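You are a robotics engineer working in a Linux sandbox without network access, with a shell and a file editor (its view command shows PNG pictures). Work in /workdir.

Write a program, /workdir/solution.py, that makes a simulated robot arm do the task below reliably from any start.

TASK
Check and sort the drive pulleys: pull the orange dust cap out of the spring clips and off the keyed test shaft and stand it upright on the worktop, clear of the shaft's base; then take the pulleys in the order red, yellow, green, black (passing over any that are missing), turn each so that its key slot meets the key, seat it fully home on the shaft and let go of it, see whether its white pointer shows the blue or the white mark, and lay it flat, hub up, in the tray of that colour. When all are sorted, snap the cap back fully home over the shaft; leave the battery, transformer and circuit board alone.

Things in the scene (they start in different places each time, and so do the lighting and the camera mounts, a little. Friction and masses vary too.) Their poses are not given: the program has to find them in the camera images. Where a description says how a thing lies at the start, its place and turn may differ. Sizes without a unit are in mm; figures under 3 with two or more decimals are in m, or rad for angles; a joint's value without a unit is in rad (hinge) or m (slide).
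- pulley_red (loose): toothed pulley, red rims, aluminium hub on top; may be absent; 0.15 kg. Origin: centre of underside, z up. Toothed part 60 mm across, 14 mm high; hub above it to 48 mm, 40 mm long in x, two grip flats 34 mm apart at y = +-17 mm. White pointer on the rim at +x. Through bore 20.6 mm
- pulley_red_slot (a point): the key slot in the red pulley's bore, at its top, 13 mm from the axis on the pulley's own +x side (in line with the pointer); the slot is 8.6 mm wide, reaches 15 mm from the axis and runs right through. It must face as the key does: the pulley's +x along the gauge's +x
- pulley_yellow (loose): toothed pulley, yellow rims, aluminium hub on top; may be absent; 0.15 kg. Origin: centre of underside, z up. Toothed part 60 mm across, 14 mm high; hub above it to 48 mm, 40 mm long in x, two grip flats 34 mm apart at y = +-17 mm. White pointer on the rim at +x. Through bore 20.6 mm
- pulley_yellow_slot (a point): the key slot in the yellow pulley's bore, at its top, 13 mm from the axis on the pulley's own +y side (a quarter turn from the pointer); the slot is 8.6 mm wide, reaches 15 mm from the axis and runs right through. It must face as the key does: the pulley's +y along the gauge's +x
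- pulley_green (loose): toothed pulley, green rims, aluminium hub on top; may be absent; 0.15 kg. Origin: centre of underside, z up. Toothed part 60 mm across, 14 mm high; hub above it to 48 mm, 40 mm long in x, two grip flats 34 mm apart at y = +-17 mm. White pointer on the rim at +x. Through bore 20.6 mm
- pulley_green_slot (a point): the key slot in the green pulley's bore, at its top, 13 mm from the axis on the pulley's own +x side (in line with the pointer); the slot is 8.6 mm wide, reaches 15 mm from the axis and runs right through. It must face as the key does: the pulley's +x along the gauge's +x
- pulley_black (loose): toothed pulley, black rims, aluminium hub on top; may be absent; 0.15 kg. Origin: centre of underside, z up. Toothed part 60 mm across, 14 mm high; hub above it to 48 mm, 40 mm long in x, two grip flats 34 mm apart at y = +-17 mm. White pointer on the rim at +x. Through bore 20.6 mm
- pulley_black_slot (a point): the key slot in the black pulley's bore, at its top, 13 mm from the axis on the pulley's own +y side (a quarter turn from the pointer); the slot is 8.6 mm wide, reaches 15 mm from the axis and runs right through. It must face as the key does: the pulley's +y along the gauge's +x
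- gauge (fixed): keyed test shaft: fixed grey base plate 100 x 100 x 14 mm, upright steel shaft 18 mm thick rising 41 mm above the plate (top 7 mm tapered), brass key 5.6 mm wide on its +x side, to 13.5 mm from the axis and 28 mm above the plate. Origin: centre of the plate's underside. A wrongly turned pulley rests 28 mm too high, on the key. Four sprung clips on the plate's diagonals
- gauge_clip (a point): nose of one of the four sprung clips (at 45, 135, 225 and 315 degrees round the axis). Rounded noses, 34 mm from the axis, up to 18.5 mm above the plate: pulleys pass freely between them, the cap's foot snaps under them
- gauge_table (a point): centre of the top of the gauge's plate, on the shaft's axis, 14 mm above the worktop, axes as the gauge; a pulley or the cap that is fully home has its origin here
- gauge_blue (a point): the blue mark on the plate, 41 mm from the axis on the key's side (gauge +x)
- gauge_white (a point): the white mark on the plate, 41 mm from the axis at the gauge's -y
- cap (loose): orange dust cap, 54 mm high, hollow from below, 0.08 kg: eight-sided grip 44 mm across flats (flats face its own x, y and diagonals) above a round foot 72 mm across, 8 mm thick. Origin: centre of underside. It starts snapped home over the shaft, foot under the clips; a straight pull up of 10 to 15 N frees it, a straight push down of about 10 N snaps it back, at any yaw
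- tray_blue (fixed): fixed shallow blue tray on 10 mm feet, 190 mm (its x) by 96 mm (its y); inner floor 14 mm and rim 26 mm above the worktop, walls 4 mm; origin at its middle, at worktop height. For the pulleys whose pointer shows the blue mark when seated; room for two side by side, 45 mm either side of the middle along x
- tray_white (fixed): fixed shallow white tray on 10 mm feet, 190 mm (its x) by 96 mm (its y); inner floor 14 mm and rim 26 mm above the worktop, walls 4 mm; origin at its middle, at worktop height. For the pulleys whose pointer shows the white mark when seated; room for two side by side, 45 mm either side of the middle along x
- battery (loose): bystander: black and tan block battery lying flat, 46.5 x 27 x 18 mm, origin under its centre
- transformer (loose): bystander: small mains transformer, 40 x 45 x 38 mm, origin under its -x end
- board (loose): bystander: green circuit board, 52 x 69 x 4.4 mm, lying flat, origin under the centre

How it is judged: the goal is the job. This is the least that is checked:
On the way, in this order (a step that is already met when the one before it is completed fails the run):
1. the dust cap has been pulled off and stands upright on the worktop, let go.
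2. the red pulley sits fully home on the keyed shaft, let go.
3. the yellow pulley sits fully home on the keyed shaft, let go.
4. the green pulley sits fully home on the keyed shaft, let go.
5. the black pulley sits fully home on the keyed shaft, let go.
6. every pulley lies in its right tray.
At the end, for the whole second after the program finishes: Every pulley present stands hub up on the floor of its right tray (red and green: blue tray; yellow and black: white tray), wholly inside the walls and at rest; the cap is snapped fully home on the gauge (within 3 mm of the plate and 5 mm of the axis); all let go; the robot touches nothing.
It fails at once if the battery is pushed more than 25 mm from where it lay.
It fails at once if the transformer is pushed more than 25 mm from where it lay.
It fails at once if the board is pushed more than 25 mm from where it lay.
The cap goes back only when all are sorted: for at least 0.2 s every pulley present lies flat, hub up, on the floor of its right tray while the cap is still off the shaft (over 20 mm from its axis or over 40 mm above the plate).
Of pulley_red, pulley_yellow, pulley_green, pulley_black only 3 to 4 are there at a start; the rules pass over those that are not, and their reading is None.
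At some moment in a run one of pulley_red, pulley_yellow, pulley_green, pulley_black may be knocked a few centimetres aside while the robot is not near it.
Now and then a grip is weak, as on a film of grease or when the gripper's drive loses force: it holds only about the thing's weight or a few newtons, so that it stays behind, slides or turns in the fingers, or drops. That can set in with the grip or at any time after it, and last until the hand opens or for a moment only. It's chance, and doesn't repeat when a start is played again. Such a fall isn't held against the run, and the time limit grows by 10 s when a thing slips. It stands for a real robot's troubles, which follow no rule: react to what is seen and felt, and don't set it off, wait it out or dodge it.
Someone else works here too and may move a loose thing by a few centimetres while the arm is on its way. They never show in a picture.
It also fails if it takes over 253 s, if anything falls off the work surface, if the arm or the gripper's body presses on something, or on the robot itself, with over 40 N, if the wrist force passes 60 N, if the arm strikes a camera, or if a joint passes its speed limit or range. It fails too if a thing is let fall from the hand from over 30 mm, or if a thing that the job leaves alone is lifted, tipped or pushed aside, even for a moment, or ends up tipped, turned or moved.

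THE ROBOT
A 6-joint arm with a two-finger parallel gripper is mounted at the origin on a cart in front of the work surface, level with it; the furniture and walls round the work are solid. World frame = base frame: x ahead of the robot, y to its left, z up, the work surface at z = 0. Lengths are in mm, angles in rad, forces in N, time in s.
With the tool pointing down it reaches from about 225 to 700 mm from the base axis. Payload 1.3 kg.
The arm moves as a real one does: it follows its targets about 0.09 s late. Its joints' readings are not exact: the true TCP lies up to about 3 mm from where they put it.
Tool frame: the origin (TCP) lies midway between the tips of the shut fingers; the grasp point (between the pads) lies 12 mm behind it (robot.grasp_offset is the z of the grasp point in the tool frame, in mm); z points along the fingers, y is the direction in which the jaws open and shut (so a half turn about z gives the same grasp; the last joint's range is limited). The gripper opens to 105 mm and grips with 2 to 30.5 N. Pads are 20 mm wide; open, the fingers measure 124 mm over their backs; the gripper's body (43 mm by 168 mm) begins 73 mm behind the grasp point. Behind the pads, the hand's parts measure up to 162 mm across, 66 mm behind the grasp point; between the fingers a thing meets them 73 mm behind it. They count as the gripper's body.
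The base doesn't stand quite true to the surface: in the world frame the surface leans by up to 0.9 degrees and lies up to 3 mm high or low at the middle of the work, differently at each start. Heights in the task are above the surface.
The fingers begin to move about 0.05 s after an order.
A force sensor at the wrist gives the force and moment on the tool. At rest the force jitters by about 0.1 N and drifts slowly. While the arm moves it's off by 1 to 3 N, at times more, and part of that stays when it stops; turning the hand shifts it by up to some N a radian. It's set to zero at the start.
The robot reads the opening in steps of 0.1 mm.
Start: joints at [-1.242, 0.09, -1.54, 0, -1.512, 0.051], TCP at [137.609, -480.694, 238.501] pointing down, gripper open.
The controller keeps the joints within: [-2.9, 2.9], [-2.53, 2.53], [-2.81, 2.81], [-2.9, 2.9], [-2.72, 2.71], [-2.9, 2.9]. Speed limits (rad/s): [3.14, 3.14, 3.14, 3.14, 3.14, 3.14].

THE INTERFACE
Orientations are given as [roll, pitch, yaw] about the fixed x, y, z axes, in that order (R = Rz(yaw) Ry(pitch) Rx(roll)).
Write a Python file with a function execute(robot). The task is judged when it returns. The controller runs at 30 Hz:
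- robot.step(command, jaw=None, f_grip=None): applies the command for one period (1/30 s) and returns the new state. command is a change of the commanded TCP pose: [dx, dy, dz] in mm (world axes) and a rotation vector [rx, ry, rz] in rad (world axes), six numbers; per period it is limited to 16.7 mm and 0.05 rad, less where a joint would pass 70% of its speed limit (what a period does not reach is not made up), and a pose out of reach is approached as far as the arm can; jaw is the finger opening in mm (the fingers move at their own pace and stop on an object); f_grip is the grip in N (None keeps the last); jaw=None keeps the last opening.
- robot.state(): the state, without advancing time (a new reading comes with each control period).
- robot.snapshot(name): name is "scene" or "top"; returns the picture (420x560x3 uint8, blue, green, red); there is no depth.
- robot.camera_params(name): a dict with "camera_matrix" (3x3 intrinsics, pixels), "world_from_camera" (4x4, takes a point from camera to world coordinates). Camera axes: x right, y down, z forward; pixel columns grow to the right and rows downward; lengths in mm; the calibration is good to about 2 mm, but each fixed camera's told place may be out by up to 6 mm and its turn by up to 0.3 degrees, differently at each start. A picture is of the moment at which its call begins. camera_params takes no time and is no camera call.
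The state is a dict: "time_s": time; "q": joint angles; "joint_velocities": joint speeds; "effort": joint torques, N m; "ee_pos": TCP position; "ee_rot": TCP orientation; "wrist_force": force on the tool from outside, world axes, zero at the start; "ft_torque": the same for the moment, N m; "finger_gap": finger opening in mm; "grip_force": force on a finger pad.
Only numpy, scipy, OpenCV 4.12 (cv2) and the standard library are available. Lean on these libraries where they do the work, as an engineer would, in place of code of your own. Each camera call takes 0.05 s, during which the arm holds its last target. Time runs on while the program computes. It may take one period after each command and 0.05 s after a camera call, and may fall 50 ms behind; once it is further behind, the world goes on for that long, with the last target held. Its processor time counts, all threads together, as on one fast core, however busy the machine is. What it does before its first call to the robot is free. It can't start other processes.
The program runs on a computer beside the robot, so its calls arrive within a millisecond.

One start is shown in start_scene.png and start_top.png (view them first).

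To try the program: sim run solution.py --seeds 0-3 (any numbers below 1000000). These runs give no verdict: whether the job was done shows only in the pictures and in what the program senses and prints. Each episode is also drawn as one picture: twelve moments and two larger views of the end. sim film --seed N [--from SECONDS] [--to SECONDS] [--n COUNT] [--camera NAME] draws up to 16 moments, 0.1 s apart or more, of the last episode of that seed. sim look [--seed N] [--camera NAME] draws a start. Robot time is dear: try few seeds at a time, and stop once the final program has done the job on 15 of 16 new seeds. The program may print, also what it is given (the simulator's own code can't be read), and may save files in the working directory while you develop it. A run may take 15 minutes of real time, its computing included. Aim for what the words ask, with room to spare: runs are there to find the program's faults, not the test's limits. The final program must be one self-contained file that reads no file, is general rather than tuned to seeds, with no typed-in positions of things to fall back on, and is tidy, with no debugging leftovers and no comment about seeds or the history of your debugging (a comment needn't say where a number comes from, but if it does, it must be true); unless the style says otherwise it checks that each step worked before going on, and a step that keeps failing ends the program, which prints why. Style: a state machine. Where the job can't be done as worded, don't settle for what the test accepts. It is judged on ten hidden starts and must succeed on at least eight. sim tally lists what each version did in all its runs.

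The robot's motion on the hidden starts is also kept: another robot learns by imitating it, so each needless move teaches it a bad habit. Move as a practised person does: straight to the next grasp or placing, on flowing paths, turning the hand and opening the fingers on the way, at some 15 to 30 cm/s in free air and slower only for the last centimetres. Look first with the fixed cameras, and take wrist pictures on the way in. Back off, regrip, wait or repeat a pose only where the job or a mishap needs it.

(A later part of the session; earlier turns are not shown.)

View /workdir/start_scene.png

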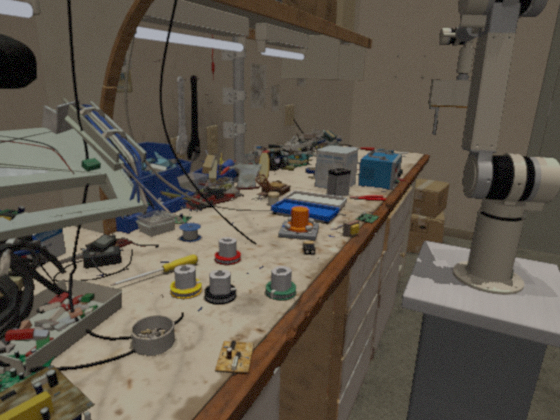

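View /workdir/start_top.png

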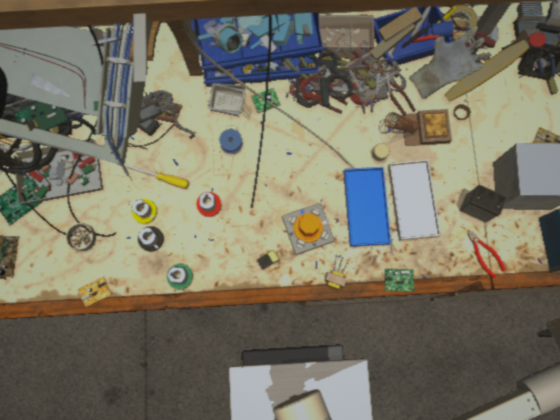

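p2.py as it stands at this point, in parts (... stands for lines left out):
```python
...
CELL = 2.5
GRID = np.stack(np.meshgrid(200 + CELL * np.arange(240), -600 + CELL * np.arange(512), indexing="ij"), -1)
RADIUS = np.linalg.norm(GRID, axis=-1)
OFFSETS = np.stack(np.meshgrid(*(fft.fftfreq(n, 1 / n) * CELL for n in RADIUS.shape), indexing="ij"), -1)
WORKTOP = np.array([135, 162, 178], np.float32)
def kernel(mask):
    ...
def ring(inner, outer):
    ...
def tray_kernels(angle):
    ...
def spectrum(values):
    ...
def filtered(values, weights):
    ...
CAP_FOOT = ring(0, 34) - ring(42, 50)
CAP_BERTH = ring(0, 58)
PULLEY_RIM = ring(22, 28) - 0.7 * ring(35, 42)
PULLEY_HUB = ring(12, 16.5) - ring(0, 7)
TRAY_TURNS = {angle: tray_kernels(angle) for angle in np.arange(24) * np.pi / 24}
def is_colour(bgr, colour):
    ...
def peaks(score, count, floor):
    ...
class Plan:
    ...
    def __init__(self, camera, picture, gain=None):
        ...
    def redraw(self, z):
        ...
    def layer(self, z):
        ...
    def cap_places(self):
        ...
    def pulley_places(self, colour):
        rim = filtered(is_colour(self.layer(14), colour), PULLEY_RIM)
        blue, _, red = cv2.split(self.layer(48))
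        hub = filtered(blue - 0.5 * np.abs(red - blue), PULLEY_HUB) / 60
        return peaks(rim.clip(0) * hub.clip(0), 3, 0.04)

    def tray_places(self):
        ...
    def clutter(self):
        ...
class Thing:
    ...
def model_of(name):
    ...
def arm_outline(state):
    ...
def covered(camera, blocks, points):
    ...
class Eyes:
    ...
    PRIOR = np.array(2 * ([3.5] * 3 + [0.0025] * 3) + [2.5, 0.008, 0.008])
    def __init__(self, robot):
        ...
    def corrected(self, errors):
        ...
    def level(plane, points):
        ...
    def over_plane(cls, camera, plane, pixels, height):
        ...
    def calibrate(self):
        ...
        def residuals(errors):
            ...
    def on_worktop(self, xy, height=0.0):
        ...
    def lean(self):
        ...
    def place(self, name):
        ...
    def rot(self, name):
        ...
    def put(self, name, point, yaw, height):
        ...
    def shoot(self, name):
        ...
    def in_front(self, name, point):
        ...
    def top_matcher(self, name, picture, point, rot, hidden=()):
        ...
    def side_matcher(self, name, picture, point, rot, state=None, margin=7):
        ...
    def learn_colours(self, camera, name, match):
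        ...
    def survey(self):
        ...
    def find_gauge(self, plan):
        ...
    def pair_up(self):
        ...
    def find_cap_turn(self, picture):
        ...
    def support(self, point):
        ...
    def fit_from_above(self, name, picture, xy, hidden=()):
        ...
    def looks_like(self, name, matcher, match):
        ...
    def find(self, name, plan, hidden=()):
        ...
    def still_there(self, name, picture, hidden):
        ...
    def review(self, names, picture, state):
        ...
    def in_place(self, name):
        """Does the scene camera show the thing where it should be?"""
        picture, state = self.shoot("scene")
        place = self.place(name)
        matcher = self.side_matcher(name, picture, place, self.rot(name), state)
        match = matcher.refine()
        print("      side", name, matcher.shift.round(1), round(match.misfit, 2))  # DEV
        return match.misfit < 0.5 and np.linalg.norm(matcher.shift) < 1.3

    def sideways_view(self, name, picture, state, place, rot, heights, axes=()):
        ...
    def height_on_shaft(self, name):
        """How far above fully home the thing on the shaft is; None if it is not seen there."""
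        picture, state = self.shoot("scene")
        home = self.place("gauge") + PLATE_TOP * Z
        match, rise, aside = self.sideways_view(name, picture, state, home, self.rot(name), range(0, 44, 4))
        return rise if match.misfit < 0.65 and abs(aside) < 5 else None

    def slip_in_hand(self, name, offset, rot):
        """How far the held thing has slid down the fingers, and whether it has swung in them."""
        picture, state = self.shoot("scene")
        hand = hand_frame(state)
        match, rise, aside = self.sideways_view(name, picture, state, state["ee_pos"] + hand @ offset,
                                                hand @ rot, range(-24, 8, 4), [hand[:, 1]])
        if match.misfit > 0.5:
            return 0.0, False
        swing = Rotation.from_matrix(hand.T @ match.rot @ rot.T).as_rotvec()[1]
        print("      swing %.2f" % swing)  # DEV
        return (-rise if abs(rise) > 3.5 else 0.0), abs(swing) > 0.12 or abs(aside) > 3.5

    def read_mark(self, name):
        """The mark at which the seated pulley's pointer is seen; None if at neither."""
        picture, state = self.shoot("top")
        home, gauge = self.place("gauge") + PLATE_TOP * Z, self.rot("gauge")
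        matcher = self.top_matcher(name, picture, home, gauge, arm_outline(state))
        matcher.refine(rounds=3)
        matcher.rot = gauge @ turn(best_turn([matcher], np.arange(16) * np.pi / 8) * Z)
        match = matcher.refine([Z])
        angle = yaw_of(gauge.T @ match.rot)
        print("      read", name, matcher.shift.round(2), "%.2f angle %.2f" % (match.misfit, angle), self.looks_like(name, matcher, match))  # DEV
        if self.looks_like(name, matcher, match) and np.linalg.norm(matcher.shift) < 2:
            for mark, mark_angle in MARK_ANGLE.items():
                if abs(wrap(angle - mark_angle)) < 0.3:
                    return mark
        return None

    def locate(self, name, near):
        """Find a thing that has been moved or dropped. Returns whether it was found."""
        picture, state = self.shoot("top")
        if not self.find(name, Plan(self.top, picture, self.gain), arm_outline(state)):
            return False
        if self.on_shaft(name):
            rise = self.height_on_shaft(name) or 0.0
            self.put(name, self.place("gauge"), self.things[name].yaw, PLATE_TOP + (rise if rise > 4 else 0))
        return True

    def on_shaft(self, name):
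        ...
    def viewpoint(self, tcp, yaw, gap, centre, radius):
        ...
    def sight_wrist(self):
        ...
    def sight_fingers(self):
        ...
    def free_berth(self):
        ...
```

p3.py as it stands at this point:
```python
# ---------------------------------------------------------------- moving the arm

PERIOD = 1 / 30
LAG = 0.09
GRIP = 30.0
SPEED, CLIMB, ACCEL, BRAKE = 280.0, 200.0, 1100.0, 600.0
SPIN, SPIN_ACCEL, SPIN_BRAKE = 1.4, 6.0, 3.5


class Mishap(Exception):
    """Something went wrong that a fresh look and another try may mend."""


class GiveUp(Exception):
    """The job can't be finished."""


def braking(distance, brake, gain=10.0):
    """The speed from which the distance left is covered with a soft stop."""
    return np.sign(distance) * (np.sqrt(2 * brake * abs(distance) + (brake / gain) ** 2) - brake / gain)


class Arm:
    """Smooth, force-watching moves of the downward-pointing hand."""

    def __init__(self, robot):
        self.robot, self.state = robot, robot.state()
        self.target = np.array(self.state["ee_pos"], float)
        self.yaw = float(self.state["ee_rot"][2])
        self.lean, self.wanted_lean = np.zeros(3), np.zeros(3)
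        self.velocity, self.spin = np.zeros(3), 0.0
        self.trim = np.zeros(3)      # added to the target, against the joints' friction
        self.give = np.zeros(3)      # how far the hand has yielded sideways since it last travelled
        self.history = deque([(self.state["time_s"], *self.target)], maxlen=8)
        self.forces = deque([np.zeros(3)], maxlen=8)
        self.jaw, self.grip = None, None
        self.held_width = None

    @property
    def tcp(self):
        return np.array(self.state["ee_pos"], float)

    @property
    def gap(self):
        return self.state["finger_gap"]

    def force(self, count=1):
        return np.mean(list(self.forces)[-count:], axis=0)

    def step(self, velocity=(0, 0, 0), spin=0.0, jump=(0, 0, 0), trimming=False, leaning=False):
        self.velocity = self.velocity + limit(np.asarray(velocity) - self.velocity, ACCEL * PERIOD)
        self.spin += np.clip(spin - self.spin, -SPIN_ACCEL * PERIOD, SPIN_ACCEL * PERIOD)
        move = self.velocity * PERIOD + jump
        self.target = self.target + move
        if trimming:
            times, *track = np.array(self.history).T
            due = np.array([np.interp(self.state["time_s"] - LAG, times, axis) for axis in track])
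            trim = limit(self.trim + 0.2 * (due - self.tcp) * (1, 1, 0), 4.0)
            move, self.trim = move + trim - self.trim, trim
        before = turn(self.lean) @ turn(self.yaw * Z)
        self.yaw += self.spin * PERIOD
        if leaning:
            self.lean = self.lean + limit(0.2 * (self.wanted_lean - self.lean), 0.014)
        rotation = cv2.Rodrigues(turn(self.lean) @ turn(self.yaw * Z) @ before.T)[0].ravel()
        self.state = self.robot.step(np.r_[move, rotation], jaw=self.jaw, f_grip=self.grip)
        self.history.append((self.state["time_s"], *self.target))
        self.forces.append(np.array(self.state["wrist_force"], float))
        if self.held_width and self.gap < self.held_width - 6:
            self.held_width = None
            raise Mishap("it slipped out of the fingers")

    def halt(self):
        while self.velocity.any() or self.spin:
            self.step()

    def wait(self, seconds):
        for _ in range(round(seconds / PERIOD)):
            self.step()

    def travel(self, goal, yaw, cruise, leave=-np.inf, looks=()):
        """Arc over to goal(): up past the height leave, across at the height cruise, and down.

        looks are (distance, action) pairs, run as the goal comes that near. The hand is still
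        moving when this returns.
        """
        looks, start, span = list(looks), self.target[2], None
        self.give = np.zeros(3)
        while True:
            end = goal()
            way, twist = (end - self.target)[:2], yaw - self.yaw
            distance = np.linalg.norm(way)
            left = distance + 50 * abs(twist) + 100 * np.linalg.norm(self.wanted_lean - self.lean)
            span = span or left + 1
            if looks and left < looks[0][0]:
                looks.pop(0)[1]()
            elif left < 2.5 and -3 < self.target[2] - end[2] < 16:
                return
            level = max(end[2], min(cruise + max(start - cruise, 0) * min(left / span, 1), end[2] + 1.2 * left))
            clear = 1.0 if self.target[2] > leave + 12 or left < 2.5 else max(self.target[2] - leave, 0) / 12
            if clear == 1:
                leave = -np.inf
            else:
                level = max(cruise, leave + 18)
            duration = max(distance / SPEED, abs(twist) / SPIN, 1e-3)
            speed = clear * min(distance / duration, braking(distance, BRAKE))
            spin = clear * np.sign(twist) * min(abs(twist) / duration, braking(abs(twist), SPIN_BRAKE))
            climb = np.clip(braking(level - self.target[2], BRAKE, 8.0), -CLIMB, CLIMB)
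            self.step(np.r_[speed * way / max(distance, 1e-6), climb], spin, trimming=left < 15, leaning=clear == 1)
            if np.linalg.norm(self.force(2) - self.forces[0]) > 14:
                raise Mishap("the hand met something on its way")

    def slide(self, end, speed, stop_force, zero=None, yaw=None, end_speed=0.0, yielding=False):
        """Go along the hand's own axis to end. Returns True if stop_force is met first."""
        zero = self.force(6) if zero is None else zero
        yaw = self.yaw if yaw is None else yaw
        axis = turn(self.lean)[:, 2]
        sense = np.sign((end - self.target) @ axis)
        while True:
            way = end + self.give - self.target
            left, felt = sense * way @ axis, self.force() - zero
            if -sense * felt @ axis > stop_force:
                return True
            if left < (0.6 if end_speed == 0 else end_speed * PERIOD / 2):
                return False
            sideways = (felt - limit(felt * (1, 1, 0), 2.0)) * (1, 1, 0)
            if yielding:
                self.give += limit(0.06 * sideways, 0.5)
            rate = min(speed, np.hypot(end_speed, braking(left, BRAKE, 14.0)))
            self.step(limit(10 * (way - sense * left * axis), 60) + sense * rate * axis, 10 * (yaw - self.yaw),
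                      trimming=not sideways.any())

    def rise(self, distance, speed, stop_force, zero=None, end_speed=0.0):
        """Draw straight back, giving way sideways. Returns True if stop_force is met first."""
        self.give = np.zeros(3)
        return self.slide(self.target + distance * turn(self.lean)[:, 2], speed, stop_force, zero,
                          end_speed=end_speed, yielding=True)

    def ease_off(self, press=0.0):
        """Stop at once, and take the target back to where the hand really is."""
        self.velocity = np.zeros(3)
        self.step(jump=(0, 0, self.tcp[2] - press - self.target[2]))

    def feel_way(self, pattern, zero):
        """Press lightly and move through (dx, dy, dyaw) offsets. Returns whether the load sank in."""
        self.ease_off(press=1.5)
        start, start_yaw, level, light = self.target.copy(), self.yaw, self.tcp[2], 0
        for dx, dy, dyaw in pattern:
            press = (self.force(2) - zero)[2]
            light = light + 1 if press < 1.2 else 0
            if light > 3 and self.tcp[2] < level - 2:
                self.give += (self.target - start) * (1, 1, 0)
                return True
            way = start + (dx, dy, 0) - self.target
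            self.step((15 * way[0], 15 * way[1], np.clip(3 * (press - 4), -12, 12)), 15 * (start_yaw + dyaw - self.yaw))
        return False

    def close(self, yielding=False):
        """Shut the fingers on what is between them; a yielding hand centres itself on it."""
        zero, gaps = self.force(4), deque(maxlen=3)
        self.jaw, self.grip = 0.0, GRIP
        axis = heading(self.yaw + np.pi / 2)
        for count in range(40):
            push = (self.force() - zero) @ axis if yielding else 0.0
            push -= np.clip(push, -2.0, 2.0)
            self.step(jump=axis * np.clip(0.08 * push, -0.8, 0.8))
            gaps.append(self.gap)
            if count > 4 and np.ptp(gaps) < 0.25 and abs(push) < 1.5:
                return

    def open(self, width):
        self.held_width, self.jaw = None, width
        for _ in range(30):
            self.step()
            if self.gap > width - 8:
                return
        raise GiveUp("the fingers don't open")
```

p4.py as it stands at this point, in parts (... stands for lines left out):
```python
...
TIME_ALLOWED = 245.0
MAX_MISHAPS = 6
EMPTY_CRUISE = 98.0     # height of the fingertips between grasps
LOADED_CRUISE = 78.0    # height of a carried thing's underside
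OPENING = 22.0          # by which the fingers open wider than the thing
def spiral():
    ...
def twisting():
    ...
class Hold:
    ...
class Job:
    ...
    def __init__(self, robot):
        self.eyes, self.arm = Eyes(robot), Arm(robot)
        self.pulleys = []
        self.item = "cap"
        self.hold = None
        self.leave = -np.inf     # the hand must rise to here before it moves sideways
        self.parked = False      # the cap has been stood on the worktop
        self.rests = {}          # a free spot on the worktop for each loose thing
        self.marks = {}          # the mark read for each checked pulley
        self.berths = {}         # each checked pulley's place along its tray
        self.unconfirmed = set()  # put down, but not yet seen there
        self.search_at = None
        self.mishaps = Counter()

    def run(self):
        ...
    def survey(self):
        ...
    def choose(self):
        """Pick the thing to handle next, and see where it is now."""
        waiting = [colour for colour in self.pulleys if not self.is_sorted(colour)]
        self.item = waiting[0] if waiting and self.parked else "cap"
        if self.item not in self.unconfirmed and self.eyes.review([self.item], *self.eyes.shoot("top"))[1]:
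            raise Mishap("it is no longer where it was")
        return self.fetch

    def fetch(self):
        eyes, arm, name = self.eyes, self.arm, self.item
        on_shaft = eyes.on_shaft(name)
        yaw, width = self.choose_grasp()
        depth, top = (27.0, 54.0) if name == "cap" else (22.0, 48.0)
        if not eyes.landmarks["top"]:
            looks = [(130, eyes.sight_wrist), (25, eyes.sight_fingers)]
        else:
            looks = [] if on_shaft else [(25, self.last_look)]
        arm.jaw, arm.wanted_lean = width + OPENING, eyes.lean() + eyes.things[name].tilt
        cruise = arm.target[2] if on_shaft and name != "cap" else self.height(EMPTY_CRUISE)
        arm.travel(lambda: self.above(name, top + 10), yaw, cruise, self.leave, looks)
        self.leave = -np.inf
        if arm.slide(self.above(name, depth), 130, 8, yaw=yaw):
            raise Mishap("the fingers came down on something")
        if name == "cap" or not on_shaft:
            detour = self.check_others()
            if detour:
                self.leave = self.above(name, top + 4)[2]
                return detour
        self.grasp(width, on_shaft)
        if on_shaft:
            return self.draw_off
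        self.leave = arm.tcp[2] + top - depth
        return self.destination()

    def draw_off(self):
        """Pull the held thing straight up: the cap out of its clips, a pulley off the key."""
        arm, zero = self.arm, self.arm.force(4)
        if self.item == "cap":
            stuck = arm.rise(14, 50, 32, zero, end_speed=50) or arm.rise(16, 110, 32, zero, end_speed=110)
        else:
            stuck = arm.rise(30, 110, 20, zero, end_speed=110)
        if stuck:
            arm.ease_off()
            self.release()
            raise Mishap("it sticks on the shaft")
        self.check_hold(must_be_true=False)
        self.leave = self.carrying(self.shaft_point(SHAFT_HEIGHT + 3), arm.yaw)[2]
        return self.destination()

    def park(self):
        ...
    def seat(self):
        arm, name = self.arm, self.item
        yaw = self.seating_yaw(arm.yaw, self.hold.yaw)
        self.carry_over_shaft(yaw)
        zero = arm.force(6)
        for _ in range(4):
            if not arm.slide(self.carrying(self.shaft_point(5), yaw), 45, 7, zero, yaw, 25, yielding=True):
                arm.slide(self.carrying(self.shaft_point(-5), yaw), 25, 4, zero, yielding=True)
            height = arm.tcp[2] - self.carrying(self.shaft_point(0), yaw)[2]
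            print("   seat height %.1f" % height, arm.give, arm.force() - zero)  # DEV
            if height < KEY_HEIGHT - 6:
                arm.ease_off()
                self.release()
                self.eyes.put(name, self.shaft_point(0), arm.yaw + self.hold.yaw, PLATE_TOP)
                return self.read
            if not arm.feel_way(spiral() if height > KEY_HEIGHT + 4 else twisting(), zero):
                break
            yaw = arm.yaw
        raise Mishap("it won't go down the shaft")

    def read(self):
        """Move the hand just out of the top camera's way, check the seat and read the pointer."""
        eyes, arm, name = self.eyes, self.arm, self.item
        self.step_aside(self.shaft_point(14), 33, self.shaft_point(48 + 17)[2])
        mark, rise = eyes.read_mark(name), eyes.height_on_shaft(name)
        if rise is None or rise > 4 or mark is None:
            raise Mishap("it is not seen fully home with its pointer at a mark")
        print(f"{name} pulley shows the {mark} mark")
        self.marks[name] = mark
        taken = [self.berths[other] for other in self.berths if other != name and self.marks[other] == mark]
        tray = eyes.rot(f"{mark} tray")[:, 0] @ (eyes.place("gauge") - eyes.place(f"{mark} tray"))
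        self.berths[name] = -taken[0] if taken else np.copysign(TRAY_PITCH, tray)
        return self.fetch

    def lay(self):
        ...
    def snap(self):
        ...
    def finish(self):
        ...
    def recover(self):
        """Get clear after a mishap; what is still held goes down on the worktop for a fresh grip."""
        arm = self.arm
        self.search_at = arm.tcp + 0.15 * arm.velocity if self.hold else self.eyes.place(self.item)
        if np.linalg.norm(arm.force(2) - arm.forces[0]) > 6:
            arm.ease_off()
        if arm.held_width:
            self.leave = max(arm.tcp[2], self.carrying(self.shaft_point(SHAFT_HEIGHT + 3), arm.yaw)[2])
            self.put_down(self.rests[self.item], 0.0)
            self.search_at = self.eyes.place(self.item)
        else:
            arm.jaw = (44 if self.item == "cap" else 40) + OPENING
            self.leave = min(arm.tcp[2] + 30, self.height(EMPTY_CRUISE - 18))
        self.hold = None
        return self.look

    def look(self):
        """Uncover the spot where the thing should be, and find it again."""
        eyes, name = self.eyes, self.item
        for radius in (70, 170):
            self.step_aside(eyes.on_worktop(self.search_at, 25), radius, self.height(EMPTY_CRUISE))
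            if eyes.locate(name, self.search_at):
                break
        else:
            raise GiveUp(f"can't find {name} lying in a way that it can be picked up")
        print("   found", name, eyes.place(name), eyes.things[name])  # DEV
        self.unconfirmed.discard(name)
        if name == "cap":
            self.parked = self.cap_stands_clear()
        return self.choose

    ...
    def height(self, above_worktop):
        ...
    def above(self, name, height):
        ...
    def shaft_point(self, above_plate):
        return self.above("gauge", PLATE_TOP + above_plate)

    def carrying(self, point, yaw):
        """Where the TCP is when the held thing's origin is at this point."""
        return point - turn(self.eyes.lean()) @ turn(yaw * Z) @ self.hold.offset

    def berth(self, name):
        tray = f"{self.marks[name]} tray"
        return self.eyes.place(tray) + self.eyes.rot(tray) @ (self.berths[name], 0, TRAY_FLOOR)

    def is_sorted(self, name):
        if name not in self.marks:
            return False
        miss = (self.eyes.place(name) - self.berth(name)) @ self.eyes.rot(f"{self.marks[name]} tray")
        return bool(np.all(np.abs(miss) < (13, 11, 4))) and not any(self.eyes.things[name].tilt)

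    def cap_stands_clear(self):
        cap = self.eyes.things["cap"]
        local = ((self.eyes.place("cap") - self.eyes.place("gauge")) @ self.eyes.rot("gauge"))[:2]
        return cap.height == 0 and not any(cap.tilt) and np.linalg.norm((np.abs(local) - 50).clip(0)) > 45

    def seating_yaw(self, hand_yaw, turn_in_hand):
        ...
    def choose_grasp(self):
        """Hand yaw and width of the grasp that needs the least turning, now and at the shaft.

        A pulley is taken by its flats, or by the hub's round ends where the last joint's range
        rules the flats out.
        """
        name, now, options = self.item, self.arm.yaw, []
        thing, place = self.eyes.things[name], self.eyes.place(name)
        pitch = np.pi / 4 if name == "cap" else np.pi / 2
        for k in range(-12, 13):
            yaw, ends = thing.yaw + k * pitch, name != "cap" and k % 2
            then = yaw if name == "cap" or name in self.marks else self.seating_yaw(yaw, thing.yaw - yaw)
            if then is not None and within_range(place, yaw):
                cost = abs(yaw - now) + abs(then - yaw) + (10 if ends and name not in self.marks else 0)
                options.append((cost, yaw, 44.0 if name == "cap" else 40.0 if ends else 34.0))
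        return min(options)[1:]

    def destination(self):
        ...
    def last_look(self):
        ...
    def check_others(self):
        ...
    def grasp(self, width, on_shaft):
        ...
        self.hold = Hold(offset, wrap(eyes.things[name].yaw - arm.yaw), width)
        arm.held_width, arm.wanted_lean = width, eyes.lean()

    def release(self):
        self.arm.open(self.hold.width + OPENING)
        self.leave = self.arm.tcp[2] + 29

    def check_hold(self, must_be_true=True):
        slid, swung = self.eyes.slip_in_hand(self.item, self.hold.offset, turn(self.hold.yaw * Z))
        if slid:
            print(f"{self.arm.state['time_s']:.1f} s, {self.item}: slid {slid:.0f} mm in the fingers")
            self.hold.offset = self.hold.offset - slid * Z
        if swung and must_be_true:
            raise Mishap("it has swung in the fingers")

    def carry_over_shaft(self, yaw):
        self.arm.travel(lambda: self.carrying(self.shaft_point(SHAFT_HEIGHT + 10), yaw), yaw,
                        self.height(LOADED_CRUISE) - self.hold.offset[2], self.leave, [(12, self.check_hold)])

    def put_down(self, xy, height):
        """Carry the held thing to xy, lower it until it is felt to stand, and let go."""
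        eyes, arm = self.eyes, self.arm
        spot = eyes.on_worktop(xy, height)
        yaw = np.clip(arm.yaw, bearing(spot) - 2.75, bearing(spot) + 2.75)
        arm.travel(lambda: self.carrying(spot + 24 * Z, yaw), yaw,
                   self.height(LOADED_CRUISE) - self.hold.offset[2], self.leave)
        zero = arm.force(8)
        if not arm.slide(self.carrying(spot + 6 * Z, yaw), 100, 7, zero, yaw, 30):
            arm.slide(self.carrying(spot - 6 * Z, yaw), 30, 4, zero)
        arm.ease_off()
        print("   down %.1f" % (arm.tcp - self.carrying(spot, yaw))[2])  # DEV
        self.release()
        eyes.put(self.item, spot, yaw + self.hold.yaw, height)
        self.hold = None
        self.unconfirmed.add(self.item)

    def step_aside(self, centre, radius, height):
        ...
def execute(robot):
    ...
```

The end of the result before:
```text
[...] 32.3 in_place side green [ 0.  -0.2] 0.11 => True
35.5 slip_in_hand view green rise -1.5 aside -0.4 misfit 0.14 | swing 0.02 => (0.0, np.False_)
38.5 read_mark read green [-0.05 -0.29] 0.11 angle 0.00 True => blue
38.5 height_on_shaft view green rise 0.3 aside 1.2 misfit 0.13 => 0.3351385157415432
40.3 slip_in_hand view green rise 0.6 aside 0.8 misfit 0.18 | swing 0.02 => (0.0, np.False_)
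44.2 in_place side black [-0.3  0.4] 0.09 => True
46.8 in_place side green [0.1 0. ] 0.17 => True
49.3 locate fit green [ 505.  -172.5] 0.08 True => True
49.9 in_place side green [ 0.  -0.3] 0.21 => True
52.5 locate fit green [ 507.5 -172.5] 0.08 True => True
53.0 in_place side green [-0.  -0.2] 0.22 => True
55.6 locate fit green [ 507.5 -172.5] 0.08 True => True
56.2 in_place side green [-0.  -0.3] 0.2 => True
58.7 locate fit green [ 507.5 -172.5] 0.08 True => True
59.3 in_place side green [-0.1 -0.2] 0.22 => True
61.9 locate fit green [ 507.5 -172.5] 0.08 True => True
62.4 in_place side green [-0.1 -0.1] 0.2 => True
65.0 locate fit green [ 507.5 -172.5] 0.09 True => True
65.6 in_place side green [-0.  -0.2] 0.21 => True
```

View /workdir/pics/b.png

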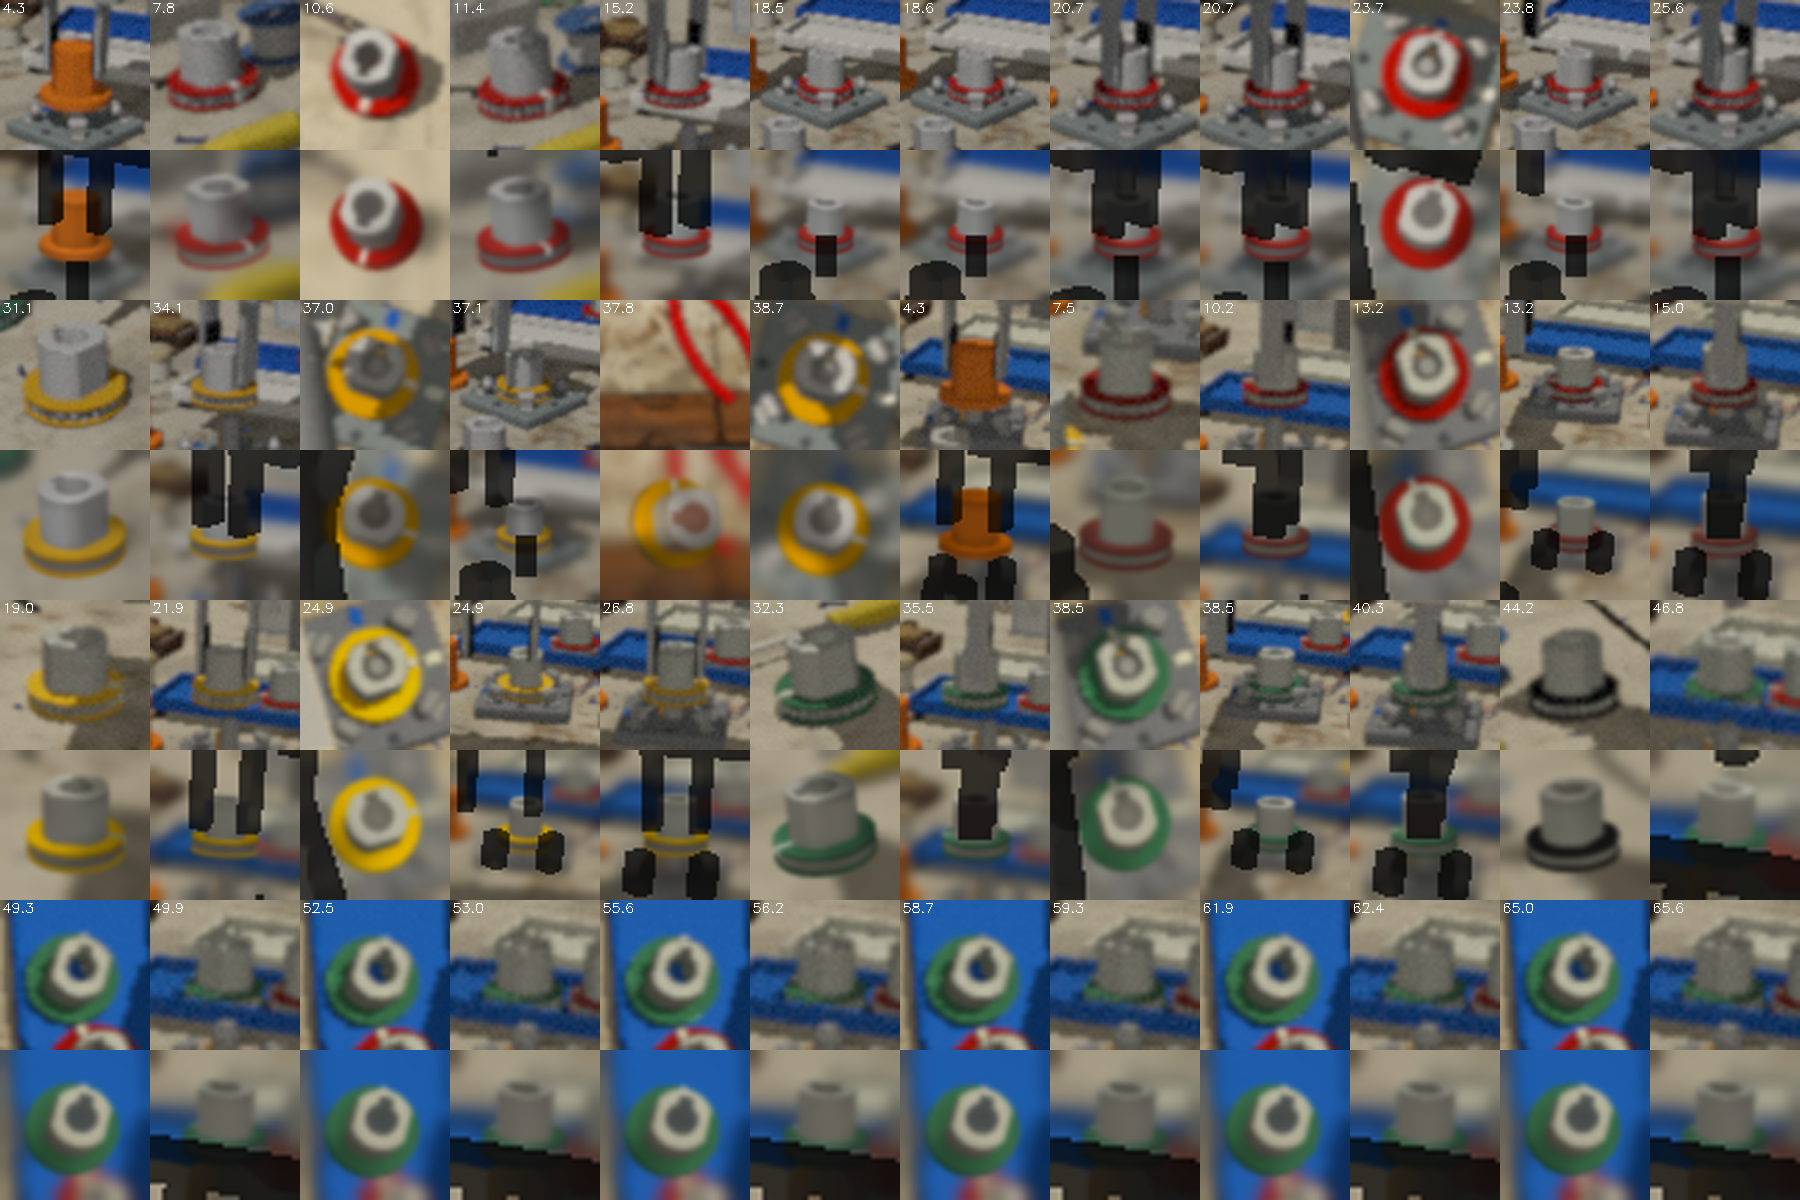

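```bash
cd /workdir; python3 - <<'E'
def rep(s,a,b):
    assert a in s,a
    return s.replace(a,b)
s=open('p2.py').read()
s=rep(s,"return peaks(rim.clip(0) * hub.clip(0), 3, 0.04)","return peaks(rim.clip(0) * (0.15 + hub.clip(0)), 4, 0.05)")
s=rep(s,'''        matcher = self.side_matcher(name, picture, place, self.rot(name), state)
        match = matcher.refine()
''','''        matcher = self.side_matcher(name, picture, place, self.rot(name), state, 10)
        matcher.search([0], range(-6, 7, 2))
        match = matcher.refine()
''')
s=rep(s,"match.misfit < 0.5 and np.linalg.norm(matcher.shift) < 1.3","match.misfit < 0.38 and np.linalg.norm(matcher.shift) < 1.3")
a=s.index("    def slip_in_hand");b=s.index("    def read_mark")
s=s[:a]+'''    def slip_in_hand(self, name, offset, rot):
        """How the held thing has shifted, in the hand's frame, and whether it has swung there."""
        picture, state = self.shoot("scene")
        hand = hand_frame(state)
        place = state["ee_pos"] + hand @ offset
        match, rise, aside = self.sideways_view(name, picture, state, place, hand @ rot, range(-24, 8, 4),
                                                [hand[:, 1]])
        if match.misfit > 0.45:
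            return np.zeros(3), False
        swing = Rotation.from_matrix(hand.T @ match.rot @ rot.T).as_rotvec()[1]
        print("      swing %.2f" % swing)  # DEV
        across = np.cross(Z, place - self.scene.place)
        shift = 0.6 * aside * across / np.linalg.norm(across) + (rise if abs(rise) > 4.5 else 0.0) * Z
        return shift @ hand, abs(swing) > 0.22 or abs(aside) > 5

'''+s[b:]
s=rep(s,'''        if not self.find(name, Plan(self.top, picture, self.gain), arm_outline(state)):
            return False''','''        blocks = arm_outline(state)
        if not (self.find(name, Plan(self.top, picture, self.gain), blocks)
                or self.fit_from_above(name, picture, self.place("gauge"), blocks)):
            return False''')
open('p2.py','w').write(s)

s=open('p3.py').read()
s=rep(s,"GRIP = 30.0\n","GRIP = 30.0\nSENSOR_LEVER = 0.25     # m, from the force sensor down to a held thing\n")
s=rep(s,'''        self.forces.append(np.array(self.state["wrist_force"], float))
''','''        moment = np.asarray(self.state["ft_torque"]) / SENSOR_LEVER
        self.forces.append(np.array([-moment[1], moment[0], self.state["wrist_force"][2]]))
''')
s=rep(s,'''    def force(self, count=1):
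''','''    def force(self, count=1):
        """Mean of the last forces at the fingertips; sideways from the moment, which is less noisy."""
''')
a=s.index("    def travel");b=s.index("    def slide")
s=s[:a]+'''    def travel(self, goal, yaw, cruise, leave=-np.inf, looks=(), sink=0.0):
        """Arc over to goal(): up past the height leave, across at the height cruise, and down.

        looks are (distance, action) pairs, run as the goal comes that near. The hand arrives
        going down at the speed sink.
        """
        looks, start, span = list(looks), self.target[2], None
        usual = np.array(self.state["wrist_force"], float)
        self.give = np.zeros(3)
        while True:
            end = goal()
            way, twist, over = (end - self.target)[:2], yaw - self.yaw, self.target[2] - end[2]
            distance = np.linalg.norm(way)
            left = distance + 50 * abs(twist) + 100 * np.linalg.norm(self.wanted_lean - self.lean)
            span = span or left + 1
            if looks and left < looks[0][0]:
                looks.pop(0)[1]()
            elif left < 2.5 and -3 < over < 5:
                return
            level = min(cruise + max(start - cruise, 0) * min(left / span, 1), end[2] + 7 * np.sqrt(left) - 14)
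            level = max(level, end[2])
            clear = 1.0 if self.target[2] > leave + 12 or left < 2.5 else max(self.target[2] - leave, 0) / 12
            if clear == 1:
                leave = -np.inf
            else:
                level = max(cruise, leave + 18)
            duration = max(distance / SPEED, abs(twist) / SPIN, 1e-3)
            speed = clear * min(distance / duration, braking(distance, BRAKE))
            spin = clear * np.sign(twist) * min(abs(twist) / duration, braking(abs(twist), SPIN_BRAKE))
            climb = np.clip(braking(level - self.target[2], BRAKE, 8.0), -CLIMB, CLIMB)
            if left < 6 and over > 0:
                climb = min(climb, -sink)
            self.step(np.r_[speed * way / max(distance, 1e-6), climb], spin, trimming=left < 15, leaning=clear == 1)
            usual += 0.1 * (self.state["wrist_force"] - usual)
            if np.linalg.norm(self.state["wrist_force"] - usual) > 12:
                self.ease_off()
                raise Mishap("the hand met something on its way")

'''+s[b:]
s=rep(s,"def braking(distance, brake, gain=10.0)","def braking(distance, brake, gain=14.0)")
s=rep(s,"braking(left, BRAKE, 14.0)","braking(left, BRAKE)")
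s=rep(s,"limit(felt * (1, 1, 0), 2.0)","limit(felt * (1, 1, 0), 1.0)")
s=rep(s,"limit(0.06 * sideways, 0.5)","limit(0.07 * sideways, 0.5)")
s=rep(s,'''        self.velocity = np.zeros(3)
        self.step(jump=(0, 0, self.tcp[2] - press - self.target[2]))''','''        back = self.tcp - press * Z - self.target
        if np.linalg.norm(self.velocity[:2]) < 30:
            back[:2] = 0
        self.velocity = np.zeros(3)
        self.step(jump=limit(back, 12.0))''')
open('p3.py','w').write(s)

s=open('p4.py').read()
s=rep(s,"        self.berths = {}         # each checked pulley's place along its tray\n","")
s=rep(s,"        self.search_at = None\n","        self.felt_home = False   # the last seating ended on the plate, at the height expected\n        self.just_found = False  # the item has been looked for since it was last approached\n        self.search_at = None\n")
s=rep(s,'''        if self.item not in self.unconfirmed and self.eyes.review''','''        if not self.just_found and self.eyes.review''')
s=rep(s,"looks = [] if on_shaft else [(25, self.last_look)]","looks = [] if on_shaft or self.just_found else [(25, self.last_look)]\n        self.just_found = False")
s=rep(s,"self.leave, looks)","self.leave, looks, sink=110)")
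s=rep(s,"arm.slide(self.above(name, depth), 130,","arm.slide(self.above(name, depth), 120,")
s=rep(s,'''            if height < KEY_HEIGHT - 6:
''','''            if height < KEY_HEIGHT / 2:
                self.felt_home = abs(height) < 3.5
''')
a=s.index("        mark, rise = eyes");b=s.index("    def lay(")
s=s[:a]+'''        if not self.felt_home:
            rise = eyes.height_on_shaft(name)
            if rise is None or rise > 5:
                raise Mishap("it is not seen fully home")
        mark = eyes.read_mark(name)
        if mark is None:
            raise Mishap("its pointer is not seen at a mark")
        print(f"{name} pulley shows the {mark} mark")
        self.marks[name] = mark
        return self.fetch

'''+s[b:]
a=s.index("    def berth(");b=s.index("    def cap_stands_clear")
s=s[:a]+'''    def in_tray(self, name, mark):
        """The pulley's place in this tray's frame, measured from the middle of its floor."""
        tray = f"{mark} tray"
        return (self.eyes.place(name) - self.eyes.place(tray)) @ self.eyes.rot(tray) - TRAY_FLOOR * Z

    def berth(self, name):
        """The pulley's place in its tray: the end that is free, or else the nearer end."""
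        mark = self.marks[name]
        along = np.copysign(TRAY_PITCH, self.in_tray(name, mark)[0])
        for other in self.marks:
            if other != name and self.marks[other] == mark and self.is_sorted(other):
                taken = self.in_tray(other, mark)[0]
                along = -np.copysign(np.clip(70 - abs(taken), TRAY_PITCH, 55), taken)
        return self.eyes.place(f"{mark} tray") + self.eyes.rot(f"{mark} tray") @ (along, 0, TRAY_FLOOR)

    def is_sorted(self, name):
        """Is the pulley checked and flat in its tray, off the walls, leaving room for one to come?"""
        if name not in self.marks or any(self.eyes.things[name].tilt):
            return False
        place = np.abs(self.in_tray(name, self.marks[name]))
        alone = list(self.marks.values()).count(self.marks[name]) == 1
        in_the_way = alone and len(self.marks) < len(self.pulleys) and place[0] < 12
        return bool(np.all(place < (60, 13, 4))) and not in_the_way

'''+s[b:]
s=rep(s,'''        if np.linalg.norm(arm.force(2) - arm.forces[0]) > 6:
            arm.ease_off()
''','')
s=rep(s,'''            raise Mishap("the fingers came down on something")''','''            arm.ease_off()
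            raise Mishap("the fingers came down on something")''')
s=rep(s,"        self.unconfirmed.discard(name)\n","        self.unconfirmed.discard(name)\n        self.just_found = True\n")
s=rep(s,'''        self.item = waiting[0] if waiting and self.parked else "cap"
''','''        item = waiting[0] if waiting and self.parked else "cap"
        self.item, self.just_found = item, self.just_found and item == self.item
''')
s=rep(s,"(10 if ends and name not in self.marks else 0)","(10 if ends else 0)")
s=rep(s,"40.0 if ends else 34.0","37.0 if ends else 34.0")
a=s.index("    def check_hold");b=s.index("    def carry_over")
s=s[:a]+'''    def check_hold(self, aiming=True):
        """See how the thing sits in the fingers; only when aiming at the shaft do small shifts count."""
        shift, swung = self.eyes.slip_in_hand(self.item, self.hold.offset, turn(self.hold.yaw * Z))
        if abs(shift[2]) > 1:
            print(f"{self.arm.state['time_s']:.1f} s, {self.item}: slid {-shift[2]:.0f} mm down the fingers")
        if swung and aiming:
            raise Mishap("it has swung in the fingers")
        self.hold.offset = self.hold.offset + shift * (aiming, aiming, 1)

'''+s[b:]
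s=rep(s,"must_be_true=False","aiming=False")
s=rep(s,"self.shaft_point(SHAFT_HEIGHT + 10), yaw), yaw,","self.shaft_point(SHAFT_HEIGHT + 6), yaw), yaw,")
s=rep(s,"[(12, self.check_hold)])","[(22, self.check_hold)],\n                        sink=45)")
s=rep(s,'''- self.hold.offset[2], self.leave)
        zero''','''- self.hold.offset[2], self.leave, sink=100)
        zero''')
open('p4.py','w').write(s)
E
cat > mk.sh <<'E'
cat p1.py p2.py p3.py p4.py > full.py; grep -v '# DEV$' full.py > solution.py; cat full.py ${1:-/dev/null} wrap.py > dev.py
E
sh mk.sh; sim run dev.py --seeds 2-5 > o.txt; grep -v -E 'still.*True|swing|   wrist|gap 33.9|gap 43.9| (choose|fetch|draw_off|read|lay|park|survey) ' o.txt
```

```text
seed 2: ran (67.62 s, 0.42 s of it while the program computed)
  peaks (forces smoothed over 0.04 s; joint_speed as a share of its limit): {'wrist_N': 22.36, 'joint_speed': 0.55}; upsets: ['pulley_red was moved 19 mm at 10.0 s', 'pulley_black knocked at 63.5 s']
  printed:
          fit red [672.5 222.5] 0.12 True
          fit yellow [412.5 355. ] 0.15 True
          fit green [527.5 285. ] 0.08 True
          fit black [427.5 150. ] 0.07 True
          fingers [ 0.47 -0.94] 0.31
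       gap 44.3 29.987388319830288
          view cap rise -23.9 aside -0.3 misfit 0.13
    4.3 s, cap: slid 24 mm down the fingers
    4.4 s, cap: it slipped out of the fingers
    4.4 recover cap
    4.4 look cap
          fit cap [452.5 -10. ] 0.10 True
          view cap rise -1.7 aside -0.1 misfit 0.14
       found cap [450.53 -10.03  11.98] Thing(pixel=array([301.16, 221.87]), height=14.0, yaw=np.float64(0.0), tilt=(0.0, 0.0, 0.0))
       gap 43.8 29.986151385091944
          view cap rise -1.8 aside -1.3 misfit 0.11
       down -0.3
          side red [-0.7  1.7] 0.45
    10.6 s, red: it is no longer where it was
    10.6 recover red
    10.6 look red
          fit red [682.5 212.5] 0.09 True
       found red [683.05 211.94   1.36] Thing(pixel=array([210.25, 135.03]), height=0.0, yaw=np.float64(2.8336593994871815), tilt=(0.0, 0.0, 0.0))
       gap 34.300000000000004 29.328708350658417
    13.5 seat red
          view red rise -2.8 aside -0.3 misfit 0.27
       seat height 3.0 [1.56 0.76 0.  ] [0.98 0.64 5.84]
    red pulley shows the blue mark
          view red rise -0.1 aside -1.8 misfit 0.17
       down 0.3
          side yellow [-0.1  0.2] 0.11
       gap 33.800000000000004 29.996686577796936
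    27.0 seat yellow
          view yellow rise -1.9 aside 0.7 misfit 0.17
       seat height 0.7 [0. 0. 0.] [-1.37 -0.95  5.8 ]
    yellow pulley shows the white mark
          view yellow rise -1.0 aside -0.3 misfit 0.13
       down 0.2
          side green [-0.2  0.1] 0.12
    38.6 seat green
          view green rise -0.7 aside -0.5 misfit 0.13
       seat height 0.8 [0. 0. 0.] [-1.49 -1.1   8.82]
    green pulley shows the blue mark
          view green rise 0.2 aside -1.5 misfit 0.19
       down 0.1
          side black [-0.1  0.1] 0.1
    50.6 seat black
          view black rise -0.7 aside -0.8 misfit 0.15
       seat height 0.3 [0. 0. 0.] [-0.38  0.44  8.13]
    black pulley shows the white mark
          view black rise -0.7 aside -1.1 misfit 0.07
       down 0.1
          side cap [0.5 0.1] 0.08
       gap 43.8 29.98630683239753
    62.9 snap cap
          view cap rise -0.7 aside -1.3 misfit 0.22
       snap height 0.1 [-0.76 -0.03  0.  ] [-6.2  -0.21 22.5 ]
    65.5 finish cap
          view cap rise -0.3 aside -0.7 misfit 0.13
    all pulleys are sorted and the cap is back on
    log 216_25_1371
seed 3: ran (101.8 s, 0.45 s of it while the program computed)
  peaks (forces smoothed over 0.04 s; joint_speed as a share of its limit): {'wrist_N': 17.7, 'joint_speed': 0.57}; upsets: ['pulley_red was moved 25 mm at 2.5 s', 'pulley_black knocked at 31.0 s']
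  printed:
          fit red [387.5 175. ] 0.06 True
          fit yellow [545.  347.5] 0.05 True
          fit green [480.  267.5] 0.16 True
          fit black [425. 375.] 0.05 True
          fingers [ 0.82 -2.04] 0.07
          view cap rise -0.6 aside -1.9 misfit 0.13
       down 0.3
          still red 1.81 0.20 0.01 False
          fit red [372.5 200. ] 0.05 True
          side red [-0.1  0.6] 0.16
    9.5 seat red
          view red rise 0.1 aside -1.3 misfit 0.22
       seat height -0.2 [0. 0. 0.] [-2.55  1.25  6.4 ]
    red pulley shows the blue mark
       gap 33.800000000000004 29.98780220746994
          view red rise 0.7 aside -0.1 misfit 0.16
       down -0.6
          side yellow [0.4 4.4] 0.41
    19.8 s, yellow: it is no longer where it was
    19.8 recover yellow
    19.8 look yellow
          fit yellow [545. 350.] 0.06 True
       found yellow [546.97 352.03  -3.66] Thing(pixel=array([156.1 , 187.54]), height=0.0, yaw=np.float64(0.012791198163859301), tilt=(0.0, 0.0, 0.0))
    22.6 seat yellow
          view yellow rise 0.1 aside -0.5 misfit 0.31
       seat height -1.5 [0. 0. 0.] [-0.87  0.78  5.88]
    yellow pulley shows the white mark
          view yellow rise -1.1 aside -1.2 misfit 0.26
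       down -1.5
          side green [ 0.1 -3.7] 0.22
    34.1 s, green: it is no longer where it was
    34.1 recover green
    34.1 look green
          fit green [480.  272.5] 0.09 True
       found green [480.94 273.53  -4.26] Thing(pixel=array([187.11, 213.14]), height=0.0, yaw=np.float64(-2.334043599823651), tilt=(0.0, 0.0, 0.0))
       gap 36.7 29.93424743413925
    37.0 seat green
          view green rise -21.7 aside -5.0 misfit 0.31
    39.0 s, green: slid 22 mm down the fingers
       seat height 9.5 [-0.07 -0.    0.  ] [-2.84 -0.13  4.81]
          view green rise 41.3 aside -1.7 misfit 0.39
    41.4 s, green: it is not seen fully home
    41.4 recover green
    41.4 look green
          fit green [490. -25.] 0.08 True
          view green rise -0.1 aside 0.8 misfit 0.28
       found green [485.93 -25.69   9.75] Thing(pixel=array([308.85, 208.24]), height=14.0, yaw=np.float64(0.06664987577571858), tilt=(0.0, 0.0, 0.0))
          view green rise 0.7 aside -0.9 misfit 0.14
    44.6 seat green
          view green rise 0.2 aside -1.0 misfit 0.19
       seat height 0.0 [0. 0. 0.] [-2.19  1.44  5.12]
    green pulley shows the blue mark
          view green rise 1.0 aside -0.3 misfit 0.13
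       down -1.0
          still black 21.71 0.04 0.00 False
          fit black [400.  447.5] 0.05 True
          side black [0.4 0. ] 0.08
    55.0 seat black
          view black rise 2.1 aside -1.4 misfit 0.24
       seat height -1.1 [0. 0. 0.] [-0.38 -0.01  7.51]
    black pulley shows the white mark
          view black rise 0.2 aside -1.6 misfit 0.17
       down -1.1
          side cap [0.  0.4] 0.16
    66.8 snap cap
          view cap rise 0.6 aside -1.4 misfit 0.20
       snap height -0.4 [-0.55  0.12  0.  ] [-3.88  0.44 17.36]
    69.4 finish cap
          view cap rise 3.7 aside 0.5 misfit 0.39
    70.1 s, cap: it is not seen fully home
    70.1 recover cap
    70.1 look cap
          fit cap [487.5 -27.5] 0.08 True
          view cap rise -0.1 aside 0.2 misfit 0.23
       found cap [485.91 -25.67   9.76] Thing(pixel=array([308.85, 208.24]), height=14.0, yaw=np.float64(0.4581489286485114), tilt=(0.0, 0.0, 0.0))
       gap 43.8 29.960556249852743
          view cap rise -0.2 aside -1.0 misfit 0.19
    73.1 snap cap
          view cap rise -0.1 aside -0.9 misfit 0.22
       snap height -0.0 [-0.86 -0.03  0.  ] [-6.52  0.12 17.28]
    74.9 finish cap
          view cap rise 3.7 aside 0.8 misfit 0.38
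    75.6 s, cap: it is not seen fully home
    75.6 recover cap
    75.6 look cap
          fit cap [487.5 -25. ] 0.08 True
          view cap rise -0.2 aside 0.4 misfit 0.21
       found cap [485.82 -25.66   9.76] Thing(pixel=array([308.85, 208.24]), height=14.0, yaw=np.float64(0.5235987755982988), tilt=(0.0, 0.0, 0.0))
       gap 44.2 29.741988734167535
          view cap rise -0.1 aside -1.2 misfit 0.19
    78.5 snap cap
          view cap rise -0.3 aside -1.1 misfit 0.22
       snap height -0.1 [-0.85 -0.11  0.  ] [-6.25 -0.37 16.59]
    80.3 finish cap
          view cap rise 3.6 aside 0.7 misfit 0.40
    81.0 s, cap: it is not seen fully home
    81.0 recover cap
    81.0 look cap
          fit cap [487.5 -25. ] 0.08 True
          view cap rise -0.1 aside 0.4 misfit 0.21
       found cap [485.74 -25.65   9.76] Thing(pixel=array([308.85, 208.24]), height=14.0, yaw=np.float64(0.4581489286485115), tilt=(0.0, 0.0, 0.0))
          view cap rise -0.3 aside -0.9 misfit 0.18
    83.9 snap cap
          view cap rise 0.1 aside -0.7 misfit 0.23
       snap height -0.1 [-0.76 -0.1   0.  ] [-5.94  0.21 17.33]
    85.7 finish cap
          view cap rise 3.6 aside 0.7 misfit 0.38
    86.4 s, cap: it is not seen fully home
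    86.4 recover cap
    86.4 look cap
          fit cap [487.5 -25. ] 0.08 True
          view cap rise -0.1 aside 0.3 misfit 0.23
       found cap [485.67 -25.64   9.76] Thing(pixel=array([308.85, 208.24]), height=14.0, yaw=np.float64(0.4581489286485115), tilt=(0.0, 0.0, 0.0))
          view cap rise -22.2 aside 0.8 misfit 0.27
    89.4 s, cap: slid 22 mm down the fingers
    89.4 snap cap
          view cap rise -5.9 aside -0.1 misfit 0.26
    89.4 s, cap: slid 6 mm down the fingers
    89.5 s, cap: it slipped out of the fingers
    89.5 recover cap
    89.5 look cap
          fit cap [487.5 -25. ] 0.08 True
          view cap rise -0.1 aside 0.2 misfit 0.23
       found cap [485.61 -25.63   9.76] Thing(pixel=array([308.85, 208.24]), height=14.0, yaw=np.float64(0.4581489286485114), tilt=(0.0, 0.0, 0.0))
       gap 43.8 29.959007368961466
          view cap rise -0.4 aside -1.6 misfit 0.19
    92.4 snap cap
          view cap rise 0.0 aside -1.0 misfit 0.23
       snap height -1.9 [-0.43 -0.23  0.  ] [-3.18 -2.21 11.29]
    94.2 finish cap
          view cap rise 3.3 aside 0.9 misfit 0.39
    94.9 s, cap: it is not seen fully home
    94.9 recover cap
    94.9 look cap
          fit cap [487.5 -25. ] 0.09 True
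          view cap rise -0.1 aside 0.5 misfit 0.22
       found cap [485.56 -25.62   9.76] Thing(pixel=array([308.85, 208.24]), height=14.0, yaw=np.float64(0.4581489286485115), tilt=(0.0, 0.0, 0.0))
       gap 43.8 29.953571923470008
          view cap rise -0.4 aside -1.2 misfit 0.19
    97.8 snap cap
          view cap rise -0.0 aside -0.8 misfit 0.23
       snap height -0.1 [-0.78 -0.12  0.  ] [-6.02  0.19 17.64]
    99.6 finish cap
          view cap rise 3.5 aside 0.8 misfit 0.39
    100.3 s, cap: it is not seen fully home
    stopped: too many tries with cap; last, it is not seen fully home
    log 215_33_1361
seed 4: ran (51.4 s, 0.78 s of it while the program computed)
  peaks (forces smoothed over 0.04 s; joint_speed as a share of its limit): {'wrist_N': 10.76, 'joint_speed': 0.51}
  printed:
          fit red [495. 235.] 0.06 True
          fit yellow [442.5 132.5] 0.10 True
          fit green [430. 335.] 0.06 True
          fit black [ 505. -540.] 0.32 False
          fit black [ 205. -590.] 0.39 False
          fingers [-0.07 -0.63] 0.12
          view cap rise -0.4 aside -0.1 misfit 0.21
       down 0.6
          side red [0. 0.] 0.05
    9.2 seat red
          view red rise -0.4 aside -1.6 misfit 0.14
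       seat height 0.3 [-0.28  0.6   0.  ] [-1.78 -0.16  7.51]
    red pulley shows the blue mark
          view red rise 0.4 aside -1.8 misfit 0.28
       down 0.6
          side yellow [ 0.1 -0.2] 0.14
    21.9 seat yellow
          view yellow rise -1.8 aside -0.9 misfit 0.26
       seat height -0.4 [1.14 1.94 0.  ] [-2.81  0.82 11.69]
    yellow pulley shows the white mark
          view yellow rise 3.0 aside -1.7 misfit 0.31
       down 0.7
          side green [ 0.  -0.1] 0.05
    35.6 seat green
          view green rise -0.2 aside -2.8 misfit 0.17
       seat height 0.1 [0. 0. 0.] [-0.64  0.25  4.58]
    green pulley shows the blue mark
          view green rise 1.0 aside -1.7 misfit 0.25
       down 1.2
          side cap [-0.3 -0.3] 0.14
    46.6 snap cap
          view cap rise 3.3 aside -0.6 misfit 0.18
       snap height -0.8 [-0.48  0.26  0.  ] [-2.74  0.22 10.66]
    49.3 finish cap
          view cap rise -2.0 aside -0.5 misfit 0.25
    all pulleys are sorted and the cap is back on
    log 247_48_1345
seed 5: ran (61.34 s, 0.86 s of it while the program computed)
  peaks (forces smoothed over 0.04 s; joint_speed as a share of its limit): {'wrist_N': 19.71, 'joint_speed': 0.55}; upsets: ['pulley_black knocked at 55.2 s']
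  printed:
          fit red [485.  277.5] 0.06 True
          fit yellow [442.5 360. ] 0.06 True
          fit green [507.5 182.5] 0.09 True
          fit black [445.  85.] 0.07 True
          fingers [ 0.2  -2.01] 0.18
          view cap rise 0.4 aside -0.1 misfit 0.26
       down -0.2
          side red [-0.2  0. ] 0.11
    10.2 seat red
          view red rise -20.4 aside 0.9 misfit 0.51
       seat height -0.9 [0. 0. 0.] [-2.35  0.75  4.99]
    red pulley shows the blue mark
          view red rise 0.3 aside -0.9 misfit 0.23
       down -0.7
          side yellow [ 0.1 -0.3] 0.08
    22.0 seat yellow
          view yellow rise 0.6 aside -0.3 misfit 0.36
       seat height -1.1 [0. 0. 0.] [-0.36  0.2   6.54]
    yellow pulley shows the white mark
          view yellow rise -0.4 aside -0.8 misfit 0.33
       down 1.5
          side green [-0.   0.1] 0.21
    34.3 seat green
          view green rise -9.9 aside 1.2 misfit 0.30
    35.5 s, green: slid 10 mm down the fingers
       seat height -2.3 [0. 0. 0.] [ 0.62 -0.09  0.39]
    green pulley shows the blue mark
          view green rise 2.4 aside -0.5 misfit 0.23
       down -0.6
          side black [-0.2  0. ] 0.21
    44.8 seat black
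          view black rise 1.1 aside -1.8 misfit 0.22
       seat height -0.1 [0. 0. 0.] [-0.9   0.2   6.96]
    black pulley shows the white mark
          view black rise 0.6 aside -1.5 misfit 0.18
       down -1.1
          side cap [0.  0.1] 0.12
          fit black [ 552.5 -320. ] 0.06 True
    56.6 snap cap
          view cap rise -2.1 aside -1.5 misfit 0.16
       snap height 0.0 [-1.24  0.1   0.  ] [-6.59  0.13 19.25]
    59.2 finish cap
          view cap rise 0.1 aside -0.6 misfit 0.16
    all pulleys are sorted and the cap is back on
    log 210_27_1369
seed 2 drawn, picture: /workdir/pics/film_20_2.png
seed 3 drawn, picture: /workdir/pics/film_20_3.png
seed 4 drawn, picture: /workdir/pics/film_20_4.png
seed 5 drawn, picture: /workdir/pics/film_20_5.png
4 run
```

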